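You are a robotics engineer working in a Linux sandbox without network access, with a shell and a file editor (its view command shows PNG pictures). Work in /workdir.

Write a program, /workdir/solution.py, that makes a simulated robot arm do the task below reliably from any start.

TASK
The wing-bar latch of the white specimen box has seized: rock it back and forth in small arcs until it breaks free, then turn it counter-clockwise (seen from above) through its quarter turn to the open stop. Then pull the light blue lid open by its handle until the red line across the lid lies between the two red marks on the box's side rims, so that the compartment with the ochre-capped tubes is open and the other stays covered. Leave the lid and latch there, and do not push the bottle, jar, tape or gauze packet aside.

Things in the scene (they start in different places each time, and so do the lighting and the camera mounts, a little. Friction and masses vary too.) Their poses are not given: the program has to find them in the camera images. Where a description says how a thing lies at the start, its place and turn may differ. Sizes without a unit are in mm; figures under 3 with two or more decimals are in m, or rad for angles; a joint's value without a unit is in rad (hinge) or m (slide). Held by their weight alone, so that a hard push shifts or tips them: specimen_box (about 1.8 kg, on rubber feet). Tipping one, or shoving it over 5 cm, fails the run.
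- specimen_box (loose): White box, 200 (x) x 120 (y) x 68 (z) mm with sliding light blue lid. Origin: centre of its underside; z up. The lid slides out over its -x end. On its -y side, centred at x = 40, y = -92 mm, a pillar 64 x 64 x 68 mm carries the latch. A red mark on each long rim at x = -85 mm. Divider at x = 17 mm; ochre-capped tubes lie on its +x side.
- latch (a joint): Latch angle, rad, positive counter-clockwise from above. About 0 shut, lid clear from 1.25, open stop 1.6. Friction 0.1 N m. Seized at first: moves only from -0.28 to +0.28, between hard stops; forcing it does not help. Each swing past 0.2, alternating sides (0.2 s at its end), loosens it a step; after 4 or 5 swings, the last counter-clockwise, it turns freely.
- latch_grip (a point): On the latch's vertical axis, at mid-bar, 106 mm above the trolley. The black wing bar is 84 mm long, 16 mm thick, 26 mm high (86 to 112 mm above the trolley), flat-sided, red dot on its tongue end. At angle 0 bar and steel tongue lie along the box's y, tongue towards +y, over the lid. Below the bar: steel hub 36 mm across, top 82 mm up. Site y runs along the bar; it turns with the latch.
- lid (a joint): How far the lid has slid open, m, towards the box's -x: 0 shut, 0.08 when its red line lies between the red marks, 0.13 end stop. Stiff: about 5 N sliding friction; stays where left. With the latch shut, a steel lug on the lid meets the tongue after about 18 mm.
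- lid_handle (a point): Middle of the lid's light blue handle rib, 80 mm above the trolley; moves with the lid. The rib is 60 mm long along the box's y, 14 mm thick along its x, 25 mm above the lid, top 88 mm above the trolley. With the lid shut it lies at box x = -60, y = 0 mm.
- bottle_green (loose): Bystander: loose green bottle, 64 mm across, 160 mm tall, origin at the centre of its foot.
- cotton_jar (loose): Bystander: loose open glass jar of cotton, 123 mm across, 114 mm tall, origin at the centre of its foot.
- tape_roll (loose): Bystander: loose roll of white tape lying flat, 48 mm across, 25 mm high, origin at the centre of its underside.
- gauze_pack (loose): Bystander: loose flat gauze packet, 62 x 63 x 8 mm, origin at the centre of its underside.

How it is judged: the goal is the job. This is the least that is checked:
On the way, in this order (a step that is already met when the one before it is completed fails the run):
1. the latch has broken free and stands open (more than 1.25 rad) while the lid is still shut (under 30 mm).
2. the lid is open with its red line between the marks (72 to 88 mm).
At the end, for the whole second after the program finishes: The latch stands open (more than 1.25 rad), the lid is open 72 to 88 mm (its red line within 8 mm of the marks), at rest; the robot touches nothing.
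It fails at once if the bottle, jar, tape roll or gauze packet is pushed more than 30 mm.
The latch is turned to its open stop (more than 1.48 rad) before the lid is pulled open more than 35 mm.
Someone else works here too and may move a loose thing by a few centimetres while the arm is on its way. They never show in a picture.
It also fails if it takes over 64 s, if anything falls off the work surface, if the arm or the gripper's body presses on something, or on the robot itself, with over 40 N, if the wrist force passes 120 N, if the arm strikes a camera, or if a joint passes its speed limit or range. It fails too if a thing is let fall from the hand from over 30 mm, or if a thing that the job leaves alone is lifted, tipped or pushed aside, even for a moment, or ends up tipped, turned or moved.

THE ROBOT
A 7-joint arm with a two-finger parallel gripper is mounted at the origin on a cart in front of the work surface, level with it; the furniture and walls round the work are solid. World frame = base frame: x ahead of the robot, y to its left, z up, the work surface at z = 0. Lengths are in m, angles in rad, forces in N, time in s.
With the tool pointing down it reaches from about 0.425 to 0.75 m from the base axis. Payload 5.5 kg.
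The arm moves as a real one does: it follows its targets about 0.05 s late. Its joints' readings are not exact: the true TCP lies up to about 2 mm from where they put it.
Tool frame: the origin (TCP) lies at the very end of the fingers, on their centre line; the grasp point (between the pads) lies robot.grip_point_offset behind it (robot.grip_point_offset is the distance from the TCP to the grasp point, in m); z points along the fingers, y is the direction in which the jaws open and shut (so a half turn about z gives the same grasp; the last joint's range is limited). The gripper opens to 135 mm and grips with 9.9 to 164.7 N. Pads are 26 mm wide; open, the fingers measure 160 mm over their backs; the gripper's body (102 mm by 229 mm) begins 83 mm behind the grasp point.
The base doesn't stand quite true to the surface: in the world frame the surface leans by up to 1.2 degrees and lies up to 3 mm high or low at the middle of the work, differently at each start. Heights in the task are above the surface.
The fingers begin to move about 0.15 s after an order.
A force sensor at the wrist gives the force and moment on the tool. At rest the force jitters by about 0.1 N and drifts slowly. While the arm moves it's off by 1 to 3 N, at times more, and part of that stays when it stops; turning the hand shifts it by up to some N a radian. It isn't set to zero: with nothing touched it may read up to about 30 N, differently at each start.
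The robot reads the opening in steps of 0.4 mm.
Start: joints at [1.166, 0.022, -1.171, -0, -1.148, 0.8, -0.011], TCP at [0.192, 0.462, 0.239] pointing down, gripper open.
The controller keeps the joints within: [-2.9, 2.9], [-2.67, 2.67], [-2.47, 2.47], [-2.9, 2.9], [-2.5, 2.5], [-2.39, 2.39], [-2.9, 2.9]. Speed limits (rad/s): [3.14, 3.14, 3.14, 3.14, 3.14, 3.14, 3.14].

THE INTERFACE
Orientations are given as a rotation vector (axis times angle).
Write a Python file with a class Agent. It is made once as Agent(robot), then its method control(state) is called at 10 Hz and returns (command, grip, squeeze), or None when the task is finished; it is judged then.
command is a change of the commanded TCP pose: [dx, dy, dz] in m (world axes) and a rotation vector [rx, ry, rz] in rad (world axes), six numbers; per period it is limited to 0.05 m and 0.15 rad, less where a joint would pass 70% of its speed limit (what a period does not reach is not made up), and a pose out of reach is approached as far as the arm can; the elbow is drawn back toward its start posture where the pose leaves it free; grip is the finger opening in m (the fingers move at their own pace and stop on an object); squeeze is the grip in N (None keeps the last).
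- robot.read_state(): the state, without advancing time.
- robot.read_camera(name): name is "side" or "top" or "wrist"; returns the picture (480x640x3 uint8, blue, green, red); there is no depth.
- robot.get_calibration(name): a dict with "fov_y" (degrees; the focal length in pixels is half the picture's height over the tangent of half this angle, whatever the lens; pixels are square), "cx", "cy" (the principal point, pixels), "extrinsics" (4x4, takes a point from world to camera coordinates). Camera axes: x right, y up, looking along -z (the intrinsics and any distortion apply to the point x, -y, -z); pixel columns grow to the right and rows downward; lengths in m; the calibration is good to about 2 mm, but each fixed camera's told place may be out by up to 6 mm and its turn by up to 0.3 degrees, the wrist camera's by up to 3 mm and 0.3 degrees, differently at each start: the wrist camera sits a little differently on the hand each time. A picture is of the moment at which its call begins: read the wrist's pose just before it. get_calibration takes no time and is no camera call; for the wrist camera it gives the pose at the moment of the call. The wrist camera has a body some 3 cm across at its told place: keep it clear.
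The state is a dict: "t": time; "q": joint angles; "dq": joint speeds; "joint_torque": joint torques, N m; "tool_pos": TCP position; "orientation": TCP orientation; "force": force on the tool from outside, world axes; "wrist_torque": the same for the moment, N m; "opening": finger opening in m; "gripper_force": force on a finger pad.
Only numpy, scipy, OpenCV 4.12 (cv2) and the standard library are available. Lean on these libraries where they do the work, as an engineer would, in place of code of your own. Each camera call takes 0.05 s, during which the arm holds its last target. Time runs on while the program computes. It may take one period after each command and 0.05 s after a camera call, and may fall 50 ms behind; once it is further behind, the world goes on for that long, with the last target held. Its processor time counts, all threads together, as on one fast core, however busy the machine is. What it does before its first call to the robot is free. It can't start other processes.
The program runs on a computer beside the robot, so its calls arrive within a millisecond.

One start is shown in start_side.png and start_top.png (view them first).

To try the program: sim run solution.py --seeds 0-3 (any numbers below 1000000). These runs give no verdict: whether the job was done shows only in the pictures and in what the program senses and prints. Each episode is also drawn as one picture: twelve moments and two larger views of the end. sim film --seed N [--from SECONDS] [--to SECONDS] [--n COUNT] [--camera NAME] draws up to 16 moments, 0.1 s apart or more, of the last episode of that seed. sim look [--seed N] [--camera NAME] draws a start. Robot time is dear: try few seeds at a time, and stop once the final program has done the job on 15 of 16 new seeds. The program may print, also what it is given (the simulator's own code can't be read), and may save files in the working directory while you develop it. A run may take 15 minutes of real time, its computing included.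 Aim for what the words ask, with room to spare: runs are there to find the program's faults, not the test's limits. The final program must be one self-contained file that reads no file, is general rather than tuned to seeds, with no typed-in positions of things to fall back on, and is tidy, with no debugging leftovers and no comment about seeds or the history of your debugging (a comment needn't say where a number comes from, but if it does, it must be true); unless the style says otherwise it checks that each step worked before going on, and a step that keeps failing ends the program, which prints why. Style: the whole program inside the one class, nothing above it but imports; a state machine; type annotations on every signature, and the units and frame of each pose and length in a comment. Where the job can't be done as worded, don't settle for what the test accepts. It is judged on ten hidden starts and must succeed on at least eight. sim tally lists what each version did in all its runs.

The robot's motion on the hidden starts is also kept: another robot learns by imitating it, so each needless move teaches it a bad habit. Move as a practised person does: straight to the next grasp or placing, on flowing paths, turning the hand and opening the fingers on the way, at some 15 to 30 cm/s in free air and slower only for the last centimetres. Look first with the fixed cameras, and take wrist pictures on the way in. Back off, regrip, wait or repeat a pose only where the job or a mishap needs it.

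View /workdir/start_side.png

View /workdir/start_top.png

```bash
cd /workdir; ls -la; sim --help; sim run --help; sim look --help; sim film --help; python3 -V; nproc
```

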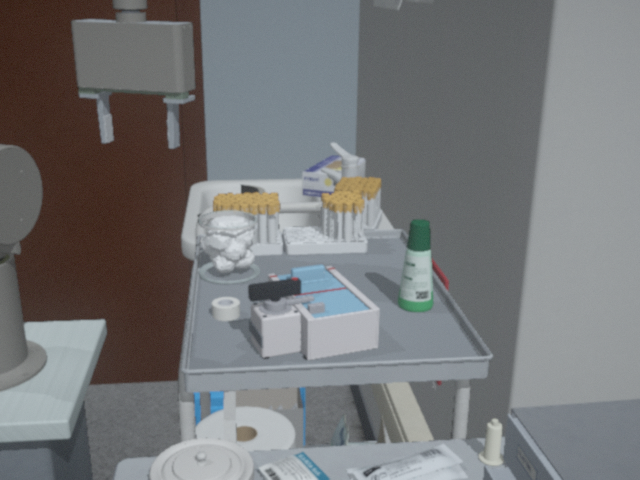

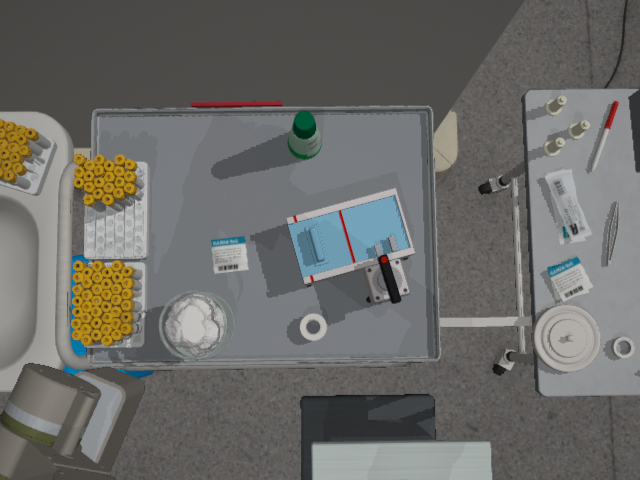

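```text
total 776
drwxr-xr-x  3 agent agent   4096 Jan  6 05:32 .
drwxr-xr-x 23 root  root    4096 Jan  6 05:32 ..
drwxr-xr-x  2 agent agent   4096 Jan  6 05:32 pics
-rw-r--r--  1 agent agent 421374 Jan  1  1970 start_side.png
-rw-r--r--  1 agent agent 359513 Jan  1  1970 start_top.png
usage: sim [-h] {run,look,film,tally} ...

positional arguments:
  {run,look,film,tally}

options:
  -h, --help            show this help message and exit
usage: sim run [-h] [--seeds SEEDS] [--film] program

positional arguments:
  program

options:
  -h, --help     show this help message and exit
  --seeds SEEDS
  --film
usage: sim look [-h] [--seed SEED] [--camera CAMERA]

options:
  -h, --help       show this help message and exit
  --seed SEED
  --camera CAMERA
usage: sim film [-h] [--seed SEED] [--from START] [--to STOP] [--n N]
                [--camera CAMERA]

options:
  -h, --help       show this help message and exit
  --seed SEED
  --from START
  --to STOP
  --n N
  --camera CAMERA
Python 3.13.15
4
```

```bash
cd /workdir; for s in 0 1 2 3 4 5 6 7 8 9 10 11; do sim look --seed $s --camera top; done; sim look --seed 0 --camera wrist; sim look --seed 0; ls pics; sim tally
```

```text
picture: /workdir/pics/look_1.png
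picture: /workdir/pics/look_2.png
picture: /workdir/pics/look_3.png
picture: /workdir/pics/look_4.png
picture: /workdir/pics/look_5.png
picture: /workdir/pics/look_6.png
picture: /workdir/pics/look_7.png
picture: /workdir/pics/look_8.png
picture: /workdir/pics/look_9.png
picture: /workdir/pics/look_10.png
picture: /workdir/pics/look_11.png
picture: /workdir/pics/look_12.png
picture: /workdir/pics/look_13.png
picture: /workdir/pics/look_14.png
look_1.png
look_10.png
look_11.png
look_12.png
look_13.png
look_14.png
look_2.png
look_3.png
look_4.png
look_5.png
look_6.png
look_7.png
look_8.png
look_9.png
no runs yet
```

```bash
cd /workdir; python3 -c "
import cv2,numpy as np
im=[cv2.imread(f'pics/look_{i}.png') for i in range(1,15)]
print([i.shape for i in im])
cv2.imwrite('m.png',np.vstack([np.hstack([x[60:420,40:520] for x in im[r*4:r*4+4]]) for r in range(3)]))
"
```

View /workdir/m.png

View /workdir/pics/look_13.png

```text
[(480, 640, 3), (480, 640, 3), (480, 640, 3), (480, 640, 3), (480, 640, 3), (480, 640, 3), (480, 640, 3), (480, 640, 3), (480, 640, 3), (480, 640, 3), (480, 640, 3), (480, 640, 3), (480, 640, 3), (480, 640, 3)]
```

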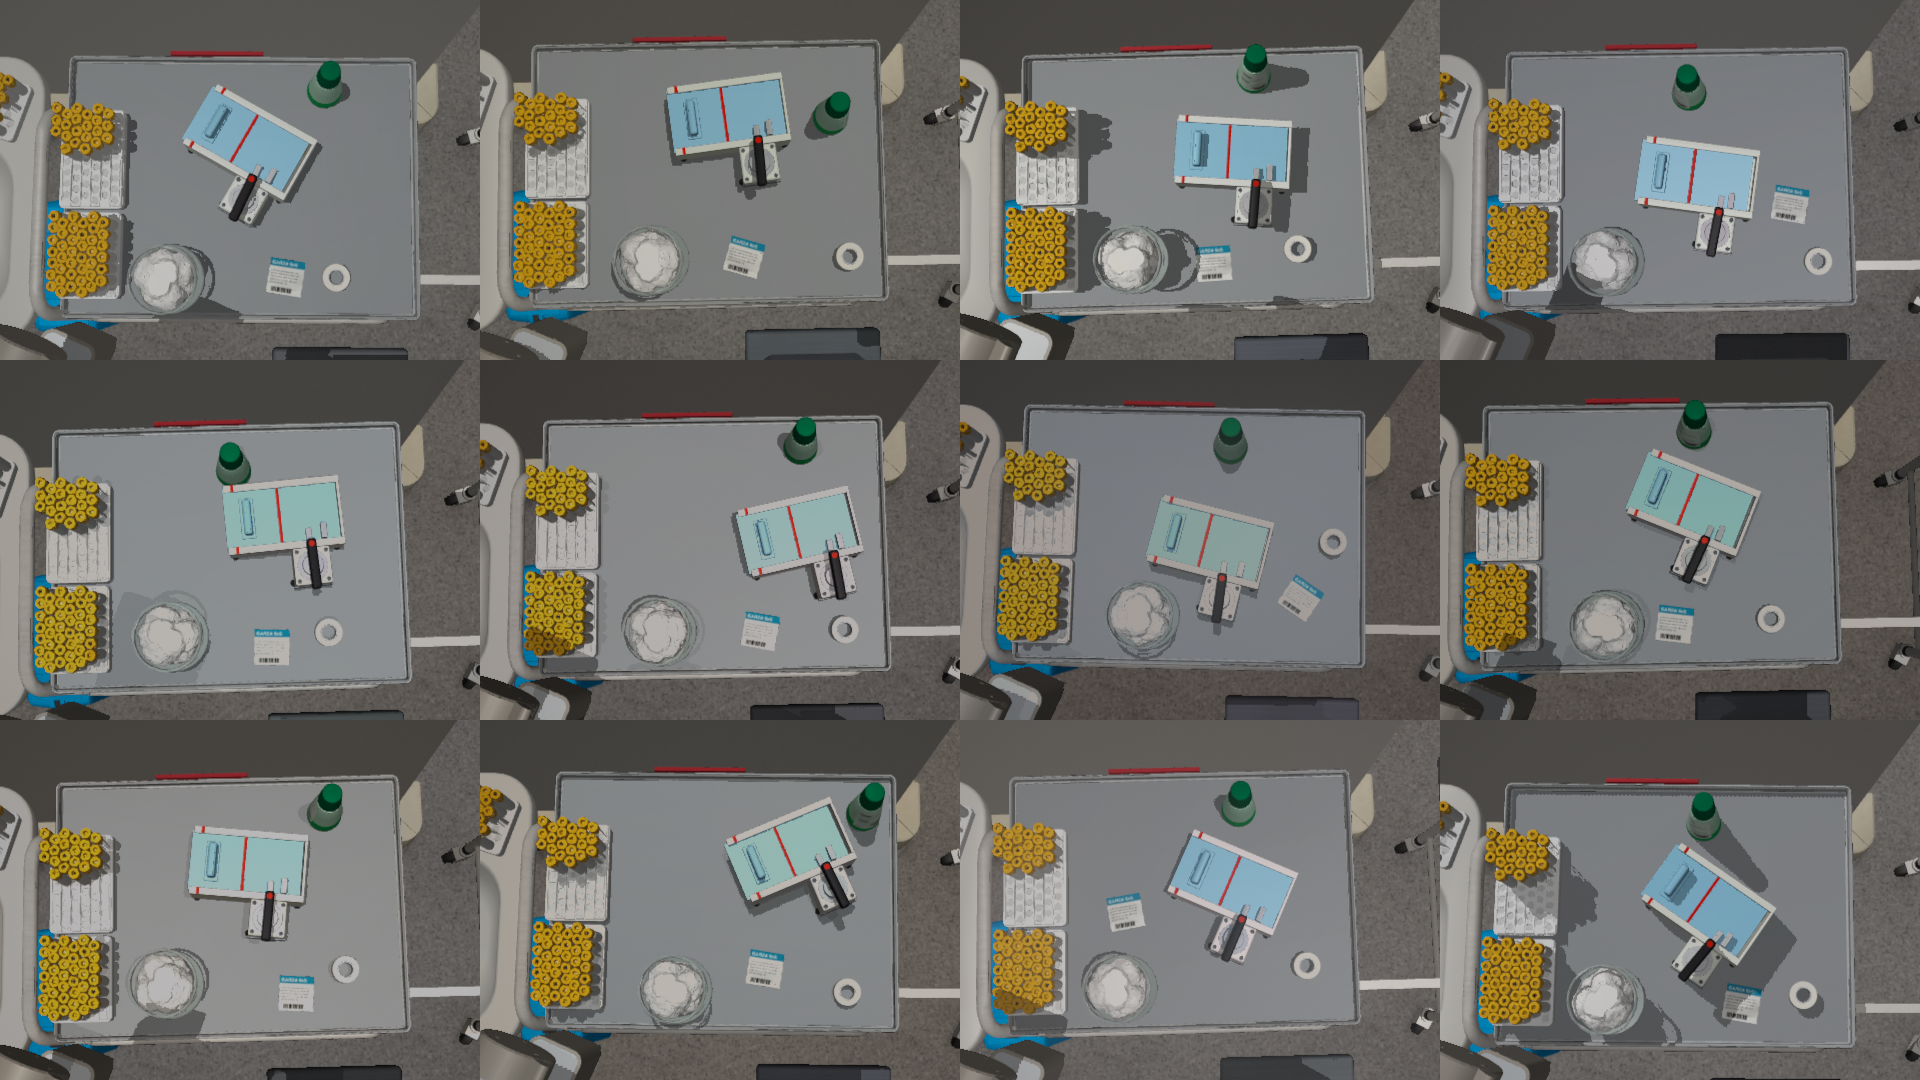

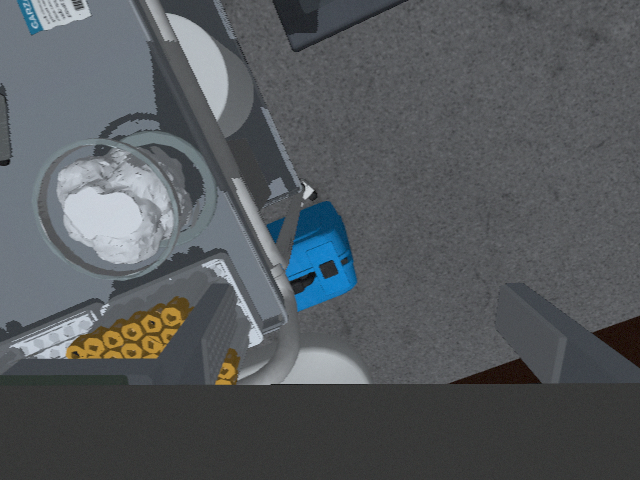

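```bash
cd /workdir; mkdir -p d; cat > probe.py <<'E'
import numpy as np, cv2, pickle
from scipy.spatial.transform import Rotation as R
class Agent:
    def __init__(s, robot):
        s.r=robot
    def control(s, st):
        np.set_printoptions(precision=4, suppress=True)
        print(st, s.r.grip_point_offset, R.from_rotvec(st['orientation']).as_matrix())
        for n in ('top','side','wrist'):
            c=s.r.get_calibration(n); print(n,c); M=np.linalg.inv(c['extrinsics']); print(M)
        T=np.eye(4);T[:3,:3]=R.from_rotvec(st['orientation']).as_matrix();T[:3,3]=st['tool_pos']
        print(np.linalg.inv(T)@M)
        return None
E
sim run probe.py --seeds 0; python3 -c "
import cv2
a=cv2.imread('start_top.png')[170:330,270:430];b=cv2.imread('start_side.png')[230:390,230:390]
cv2.imwrite('m.png',cv2.resize(cv2.hconcat([a,b]),None,fx=5,fy=5,interpolation=cv2.INTER_CUBIC))"
```

View /workdir/m.png

```text
seed 0: ran (1.3 s)
  peaks (forces smoothed over 0.04 s; joint_speed as a share of its limit): {'wrist_N': 0.04, 'joint_speed': 0.0}
  printed:
    {'t': 0.0, 'q': array([ 1.1656,  0.023 , -1.1716,  0.0001, -1.1481,  0.8002, -0.0114]), 'dq': array([-0.001 , -0.0004, -0.0002,  0.    ,  0.0002,  0.0016,  0.0002]), 'joint_torque': array([ -0.2117, -53.226 ,  47.2405,  -2.2709,   5.6254,   0.0345,
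             0.0589]), 'tool_pos': array([0.1917, 0.4614, 0.238 ]), 'orientation': array([ 1.7434, -2.6121,  0.001 ]), 'force': array([  4.1223,   7.6832, -12.854 ]), 'wrist_torque': array([ 0.3388, -0.0458,  0.08  ]), 'gripper_force': 0.0, 'opening': 0.135343} 0.0115 [[-0.3837 -0.9235 -0.0006]
     [-0.9235  0.3837 -0.0012]
     [ 0.0013  0.0001 -1.    ]]
    top {'fov_y': 34.25373825060629, 'cx': 308.66814299095336, 'cy': 233.27645155625547, 'extrinsics': array([[ 0.0026, -1.    , -0.0092,  0.1918],
           [ 0.9928,  0.0015,  0.1198, -0.549 ],
           [-0.1198, -0.0094,  0.9928, -1.3399],
           [ 0.    ,  0.    ,  0.    ,  1.    ]])}
    [[ 0.0026  0.9928 -0.1198  0.384 ]
     [-1.      0.0015 -0.0094  0.18  ]
     [-0.0092  0.1198  0.9928  1.3978]
     [ 0.      0.      0.      1.    ]]
    side {'fov_y': 35.74397114532274, 'cx': 315.20001627183376, 'cy': 252.87360981700908, 'extrinsics': array([[ 0.9879, -0.1534, -0.0242, -0.4895],
           [ 0.0729,  0.321 ,  0.9443, -0.1815],
           [-0.1371, -0.9346,  0.3283, -1.1119],
           [ 0.    ,  0.    ,  0.    ,  1.    ]])}
    [[ 0.9879  0.0729 -0.1371  0.3444]
     [-0.1534  0.321  -0.9346 -1.0559]
     [-0.0242  0.9443  0.3283  0.5246]
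     [ 0.      0.      0.      1.    ]]
    wrist {'fov_y': 61.08054471556032, 'cx': 317.9850056235842, 'cy': 241.49879304698504, 'extrinsics': array([[-0.9233,  0.384 ,  0.0001,  0.0234],
           [-0.3677, -0.8841, -0.2883,  0.5164],
           [-0.1106, -0.2662,  0.9575, -0.2953],
           [ 0.    ,  0.    ,  0.    ,  1.    ]])}
    [[-0.9233 -0.3677 -0.1106  0.1789]
     [ 0.384  -0.8841 -0.2662  0.369 ]
     [ 0.0001 -0.2883  0.9575  0.4316]
     [ 0.      0.      0.      1.    ]]
    [[-0.0004  0.9572  0.2895  0.0905]
     [ 1.      0.0004  0.0001 -0.0236]
     [ 0.      0.2895 -0.9572 -0.1935]
     [ 0.      0.      0.      1.    ]]
1 run
```

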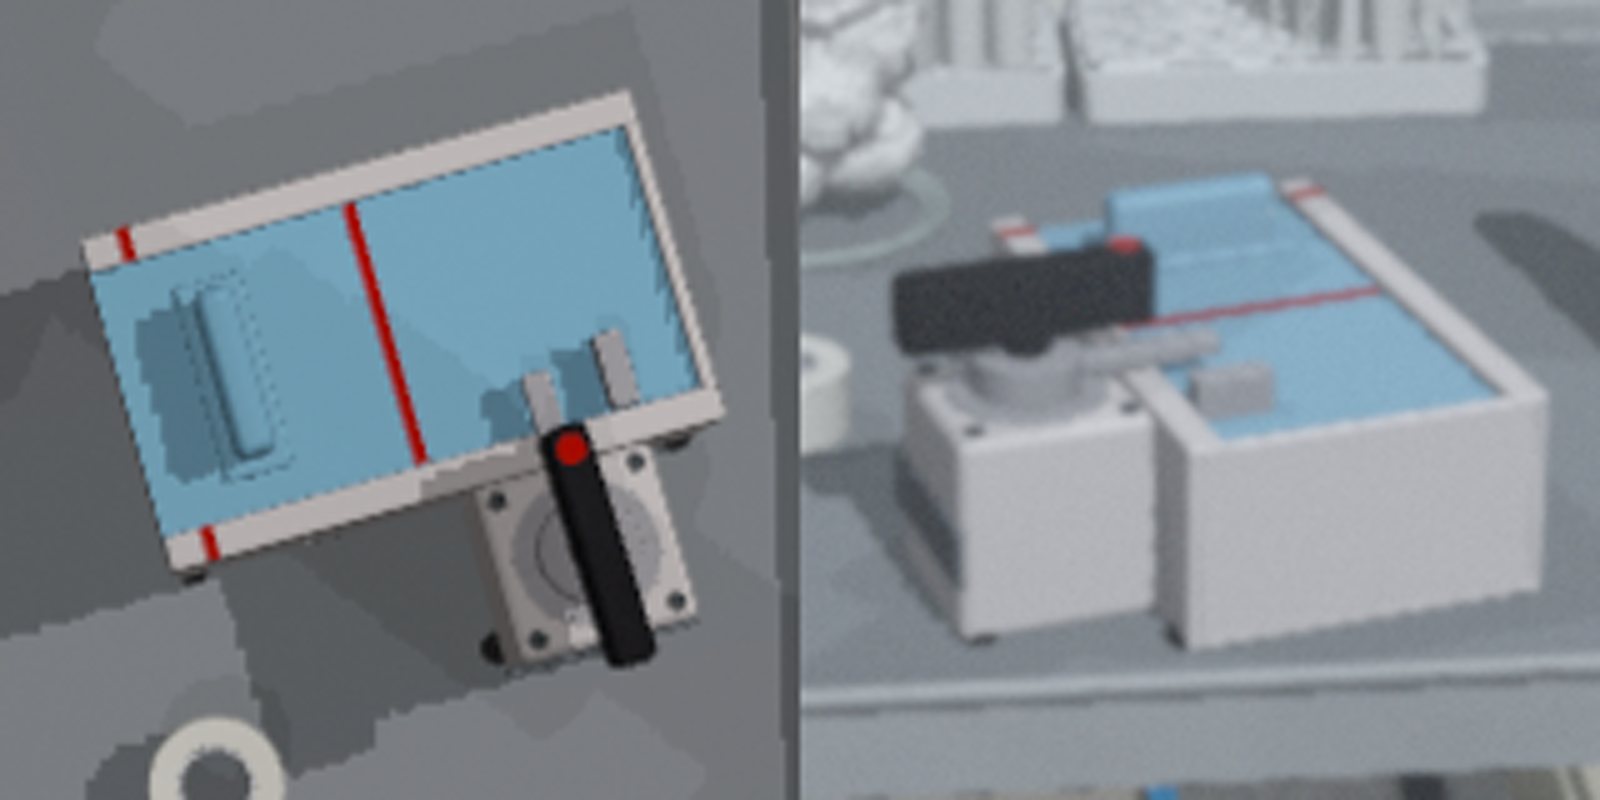

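```bash
cd /workdir; cat > probe.py <<'E'
import numpy as np, cv2, pickle, time
from scipy.spatial.transform import Rotation as R
def lift(c,px,z):
    M=np.linalg.inv(c['extrinsics']);f=240/np.tan(np.radians(c['fov_y'])/2);px=np.atleast_2d(px)
    d=np.c_[(px[:,0]-c['cx'])/f,-(px[:,1]-c['cy'])/f,-np.ones(len(px))]@M[:3,:3].T
    return M[:3,3]+d*((z-M[2,3])/d[:,2])[:,None]
class Agent:
    def __init__(s, robot):
        s.r=robot; s.g=None; s.shots=[]; s.log=[]
    def shot(s,n):
        st=s.r.read_state();c=s.r.get_calibration(n);im=s.r.read_camera(n);s.shots.append((n,st,c,im));return c,im
    def go(s,p,yaw,n,grip,every=0):
        p0,y0=s.p.copy(),s.y
        r0,r1=np.hypot(*p0[:2]),np.hypot(*p[:2]);a0,a1=np.arctan2(p0[1],p0[0]),np.arctan2(p[1],p[0])
        for i in range(1,n+1):
            u=i/n;u=u*u*(3-2*u);r=r0+(r1-r0)*u;a=a0+(a1-a0)*u
            q=np.array([r*np.cos(a),r*np.sin(a),p0[2]+(p[2]-p0[2])*u]);y=y0+(yaw-y0)*u
            d=np.r_[q-s.p,0,0,y-s.y];s.p,s.y=q,y
            if every and i%every==0:s.shot('wrist')
            yield d,grip,20
    def run(s,st):
        c,im=s.shot('top');s.shot('side');s.shot('wrist')
        b,g,r=im.astype(float).transpose(2,0,1)
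        m=((r>1.7*g)&(r>1.7*b)&(r>70)).astype(np.uint8)
        n,l,stt,cen=cv2.connectedComponentsWithStats(m)
        B=[lift(c,np.argwhere(l==i)[:,::-1],.065)[:,:2] for i in range(1,n) if stt[i,4]>4]
        B=[x for x in B if .35<x[:,0].mean()<.75 and -.2<x[:,1].mean()<.4]
        L=max(B,key=len);c0=L.mean(0);v=np.linalg.svd(L-c0)[2][0];v*=np.sign(v[0]);u=np.array([v[1],-v[0]])
        for x in B: print(len(x),(x.mean(0)-c0)@u,(x.mean(0)-c0)@v)
        s.p=st['tool_pos'].copy();M=R.from_rotvec(st['orientation']).as_matrix();s.y=np.arctan2(M[1,0],M[0,0])
        yaw=np.arctan2(v[1],v[0])-np.pi
        la=c0+.045*u-.092*v;h=c0-.055*u
        yield from s.go(np.r_[la,.22],yaw,30,.055,5)
        yield from s.go(np.r_[la,.135],yaw,12,.055,3)
        yield from s.go(np.r_[la,.135],yaw,4,.055,4)
        yield from s.go(np.r_[h,.135],yaw,12,.055,4)
        yield from s.go(np.r_[h,.105],yaw,8,.055,4)
        yield from s.go(np.r_[h,.105],yaw,4,.055,4)
        s.shot('top')
        pickle.dump((s.shots,s.log),open(f'/workdir/d/p_{la[0]:.3f}.pk','wb'))
    def control(s, st):
        if s.g is None: s.g=s.run(st)
        o=next(s.g,None); s.log.append((st,s.p.copy(),s.y)); return o
E
sim run probe.py --seeds 0-2; ls d
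```

```text
seed 0: ran (9.35 s)
  peaks (forces smoothed over 0.04 s; joint_speed as a share of its limit): {'wrist_N': 3.84, 'joint_speed': 0.18}
  printed:
    17 -0.07397264544958887 0.05508668820728524
    130 0.0 0.0
    16 -0.0741040612903199 -0.05403359905570439
    40 0.04601404405350932 -0.054544303465528576
seed 1: stopped at 2.94 s: the arm or the gripper's body pressed on something with over 40 N (gripper body/arm wrist3 on pier_c0) (2.94 s)
  peaks (forces smoothed over 0.04 s; joint_speed as a share of its limit): {'wrist_N': 42.19, 'joint_speed': 0.36}
  printed:
    474 0.0 0.0
    21 0.088008116750982 -0.006053621127222606
    135 0.13372133283985907 0.07637335886039669
    37 0.17853698065174653 0.13413527736595923
    18 0.19601993853698135 0.006676122100521405
seed 2: ran (9.35 s)
  peaks (forces smoothed over 0.04 s; joint_speed as a share of its limit): {'wrist_N': 4.38, 'joint_speed': 0.14}
  printed:
    15 -0.07677432398668402 0.056879996169047375
    127 0.0 0.0
    15 -0.07724138359882063 -0.0517753781741169
    38 0.05075766490947434 -0.05270444145317548
seed 0 drawn, picture: /workdir/pics/film_4_0.png
seed 1 drawn, picture: /workdir/pics/film_4_1.png
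seed 2 drawn, picture: /workdir/pics/film_4_2.png
3 run
p_0.471.pk
p_0.504.pk
```

```bash
cd /workdir; python3 -c "
import cv2,pickle,numpy as np
np.set_printoptions(precision=4,suppress=True,linewidth=200)
S,L=pickle.load(open('d/p_0.504.pk','rb'))
W=[s[3] for s in S if s[0]=='wrist'];print(len(W))
W=[W[i] for i in (3,4,6,8,11,17)]
cv2.imwrite('m.png',np.vstack([np.hstack(W[:3]),np.hstack(W[3:])]))
for st,p,y in L[::2]: print(round(st['t'],2),(st['tool_pos']-p)*1000,st['force'],st['wrist_torque'],st['q'],st['opening'])
"
```

View /workdir/m.png

View /workdir/pics/film_4_1.png

View /workdir/pics/film_4_0.png

```text
18
0.0 [-1.1702  0.2774  0.0586] [  4.1223   7.6832 -12.854 ] [ 0.3388 -0.0458  0.08  ] [ 1.1656  0.023  -1.1716  0.0001 -1.1481  0.8002 -0.0114] 0.135343
0.35 [-8.3721  1.7741  0.5008] [  3.6877   8.1726 -12.5304] [ 0.3394 -0.0167  0.0806] [ 1.162   0.023  -1.1716  0.0001 -1.1481  0.8002 -0.0042] 0.130819
0.55 [-12.9389   3.9559   2.9181] [  3.7314   7.8538 -13.1027] [ 0.3342 -0.0239  0.0696] [ 1.1383  0.024  -1.1678  0.0001 -1.1456  0.8002  0.0265] 0.093496
0.8 [-16.1864   6.8199   2.0848] [  3.7046   8.1469 -13.2376] [ 0.3638 -0.045   0.0757] [ 1.0998  0.0349 -1.1618  0.0001 -1.1406  0.8002  0.0767] 0.056173
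1.0 [-19.2747   8.893    1.8788] [  4.2277   7.9833 -13.5364] [ 0.3679 -0.0452  0.0801] [ 1.0498  0.0463 -1.1544  0.0001 -1.1348  0.803   0.1426] 0.055042
1.25 [-21.8307  11.1303   2.007 ] [  3.2339   7.7535 -12.6801] [0.3784 0.0148 0.0728] [ 0.991   0.0591 -1.1455  0.0001 -1.1281  0.8068  0.2212] 0.055042
1.45 [-22.833   13.7952   2.0324] [  4.4052   6.9612 -13.1555] [ 0.3999 -0.0973  0.0607] [ 0.9249  0.0734 -1.1356  0.0001 -1.1202  0.8101  0.3088] 0.055042
1.65 [-22.7391  16.0638   2.0739] [  5.067    8.3376 -12.6361] [ 0.4201 -0.14    0.0617] [ 0.8542  0.0887 -1.1247  0.0001 -1.112   0.814   0.4027] 0.055042
1.9 [-22.0542  17.9527   2.084 ] [  5.1395   7.2036 -13.0377] [ 0.3952 -0.1527  0.0436] [ 0.7824  0.1044 -1.1133  0.0001 -1.1036  0.8185  0.4986] 0.055042
2.1 [-19.9764  18.8181   1.989 ] [  4.4603   7.3294 -12.6472] [ 0.3976 -0.1669  0.0343] [ 0.7103  0.1201 -1.1018  0.0001 -1.0952  0.8228  0.5941] 0.055042
2.35 [-17.7257  18.7934   1.9335] [  4.1745   7.5193 -13.4598] [ 0.437  -0.1057  0.0277] [ 0.6423  0.1351 -1.0905  0.0001 -1.0874  0.8276  0.6853] 0.055042
2.55 [-14.4173  17.5993   1.7304] [  4.8695   6.9209 -13.0594] [ 0.3679 -0.2232  0.0095] [ 0.5796  0.1489 -1.0802  0.0001 -1.0798  0.8315  0.7681] 0.055042
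2.75 [-10.9177  14.9879   1.5301] [  5.0913   7.2879 -13.595 ] [ 0.3556 -0.2248  0.    ] [ 0.5253  0.1608 -1.0711  0.0001 -1.0733  0.8351  0.84  ] 0.055042
3.0 [-7.4077 11.0921  1.2308] [  4.5781   5.8628 -13.0281] [ 0.3531 -0.2448 -0.0111] [ 0.4823  0.1705 -1.0637  0.0001 -1.068   0.8387  0.8977] 0.055042
3.2 [-3.4421  5.6231  0.8227] [  4.5501   6.2297 -13.1086] [ 0.3415 -0.2388 -0.0122] [ 0.4523  0.1773 -1.0587  0.0001 -1.0644  0.8411  0.937 ] 0.055042
3.45 [-0.1305  0.7279  2.243 ] [  4.2575   6.6335 -12.8934] [ 0.3468 -0.2211 -0.0158] [ 0.4394  0.1802 -1.0564  0.0001 -1.0629  0.8422  0.9544] 0.055042
3.65 [-0.4851  0.0074 12.5327] [  3.9568   6.6024 -12.1771] [ 0.3392 -0.1979 -0.018 ] [ 0.4385  0.1802 -1.0591  0.0001 -1.0622  0.8421  0.9557] 0.055042
3.9 [-0.452   0.0267 13.0245] [  4.9476   6.3312 -13.4018] [ 0.3581 -0.2563 -0.0124] [ 0.4385  0.1803 -1.0953  0.0001 -1.0613  0.8102  0.9557] 0.055042
4.15 [-0.2725  0.1133 14.5188] [  4.7943   6.555  -11.8913] [ 0.3552 -0.24   -0.0196] [ 0.4385  0.1745 -1.141   0.0001 -1.058   0.7714  0.9557] 0.055042
4.35 [-0.0499  0.2184 12.976 ] [  4.5556   6.0341 -13.7489] [ 0.3376 -0.2298 -0.0124] [ 0.4385  0.1712 -1.1855  0.0001 -1.0534  0.7328  0.9557] 0.055042
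4.6 [0.2644 0.3662 8.3131] [  4.9162   6.7716 -12.9961] [ 0.335  -0.2358 -0.0106] [ 0.4385  0.1704 -1.2195  0.0001 -1.0483  0.703   0.9557] 0.055042
4.85 [0.276  0.372  1.8285] [  4.7676   6.2486 -13.0401] [ 0.3328 -0.2309 -0.0104] [ 0.4385  0.1704 -1.2361  0.0001 -1.0453  0.6887  0.9557] 0.055042
5.05 [0.3667 0.4195 1.1877] [  4.5743   6.5714 -13.0916] [ 0.3405 -0.232  -0.0242] [ 0.4385  0.1704 -1.2374  0.0001 -1.0451  0.6873  0.9557] 0.055042
5.3 [-2.1483 -0.4605  1.1899] [  4.7336   6.6483 -13.1438] [ 0.3348 -0.2239 -0.0143] [ 0.4385  0.1704 -1.2374  0.0001 -1.0451  0.6873  0.9557] 0.055042
5.5 [-12.872   -3.7413  -0.296 ] [  4.6041   6.3543 -13.435 ] [ 0.3637 -0.2609 -0.0089] [ 0.4379  0.1856 -1.2248  0.0001 -1.0372  0.688   0.9557] 0.055042
5.75 [-20.772   -6.4811   0.2381] [  3.6778   5.8387 -12.5231] [ 0.2911 -0.1027 -0.017 ] [ 0.4335  0.2503 -1.1553  0.0001 -1.0091  0.7248  0.9523] 0.055042
5.95 [-22.2436  -6.6053   0.3438] [  5.5427   6.4707 -12.637 ] [ 0.341  -0.2417 -0.0148] [ 0.4276  0.3398 -1.0575  0.0001 -0.966   0.7747  0.9466] 0.055042
6.2 [-20.1227  -5.7405   0.398 ] [  3.4968   5.9398 -12.5927] [ 0.2871 -0.0949 -0.0136] [ 0.4215  0.4374 -0.9461  0.0001 -0.9204  0.8365  0.94  ] 0.055042
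6.4 [-11.0076  -2.833    0.3025] [  4.7967   6.4702 -13.2896] [ 0.3405 -0.2468 -0.0081] [ 0.4163  0.5208 -0.8488  0.0001 -0.8756  0.8936  0.935 ] 0.055042
6.65 [-0.894   0.0484  1.5876] [  4.4282   6.4644 -13.0572] [ 0.3286 -0.1984 -0.0155] [ 0.4137  0.5653 -0.7953  0.0001 -0.8519  0.9284  0.9316] 0.055042
6.85 [0.3754 0.4464 9.4626] [  4.6725   6.8111 -12.9786] [ 0.3474 -0.2227 -0.0152] [ 0.4135  0.5692 -0.7915  0.0001 -0.8487  0.9314  0.9309] 0.055042
7.1 [-0.2858  0.1613 10.2046] [  4.5436   6.916  -12.3588] [ 0.3446 -0.2183 -0.0219] [ 0.4135  0.5692 -0.8114  0.0001 -0.8474  0.915   0.9307] 0.055042
7.3 [-0.0455  0.2694  6.4745] [  4.8574   6.2094 -13.2327] [ 0.3242 -0.2403 -0.0019] [ 0.4135  0.5692 -0.8345  0.0001 -0.8453  0.8932  0.9306] 0.055042
7.55 [0.0113 0.291  1.4461] [  5.1506   6.5647 -12.9452] [ 0.3334 -0.2465 -0.0116] [ 0.4135  0.5692 -0.8467  0.0001 -0.8444  0.8814  0.9305] 0.055042
7.75 [0.0295 0.2979 0.854 ] [  5.1457   6.6535 -13.1556] [ 0.3432 -0.2584 -0.0103] [ 0.4135  0.5692 -0.8478  0.0001 -0.8444  0.8801  0.9305] 0.055042
```

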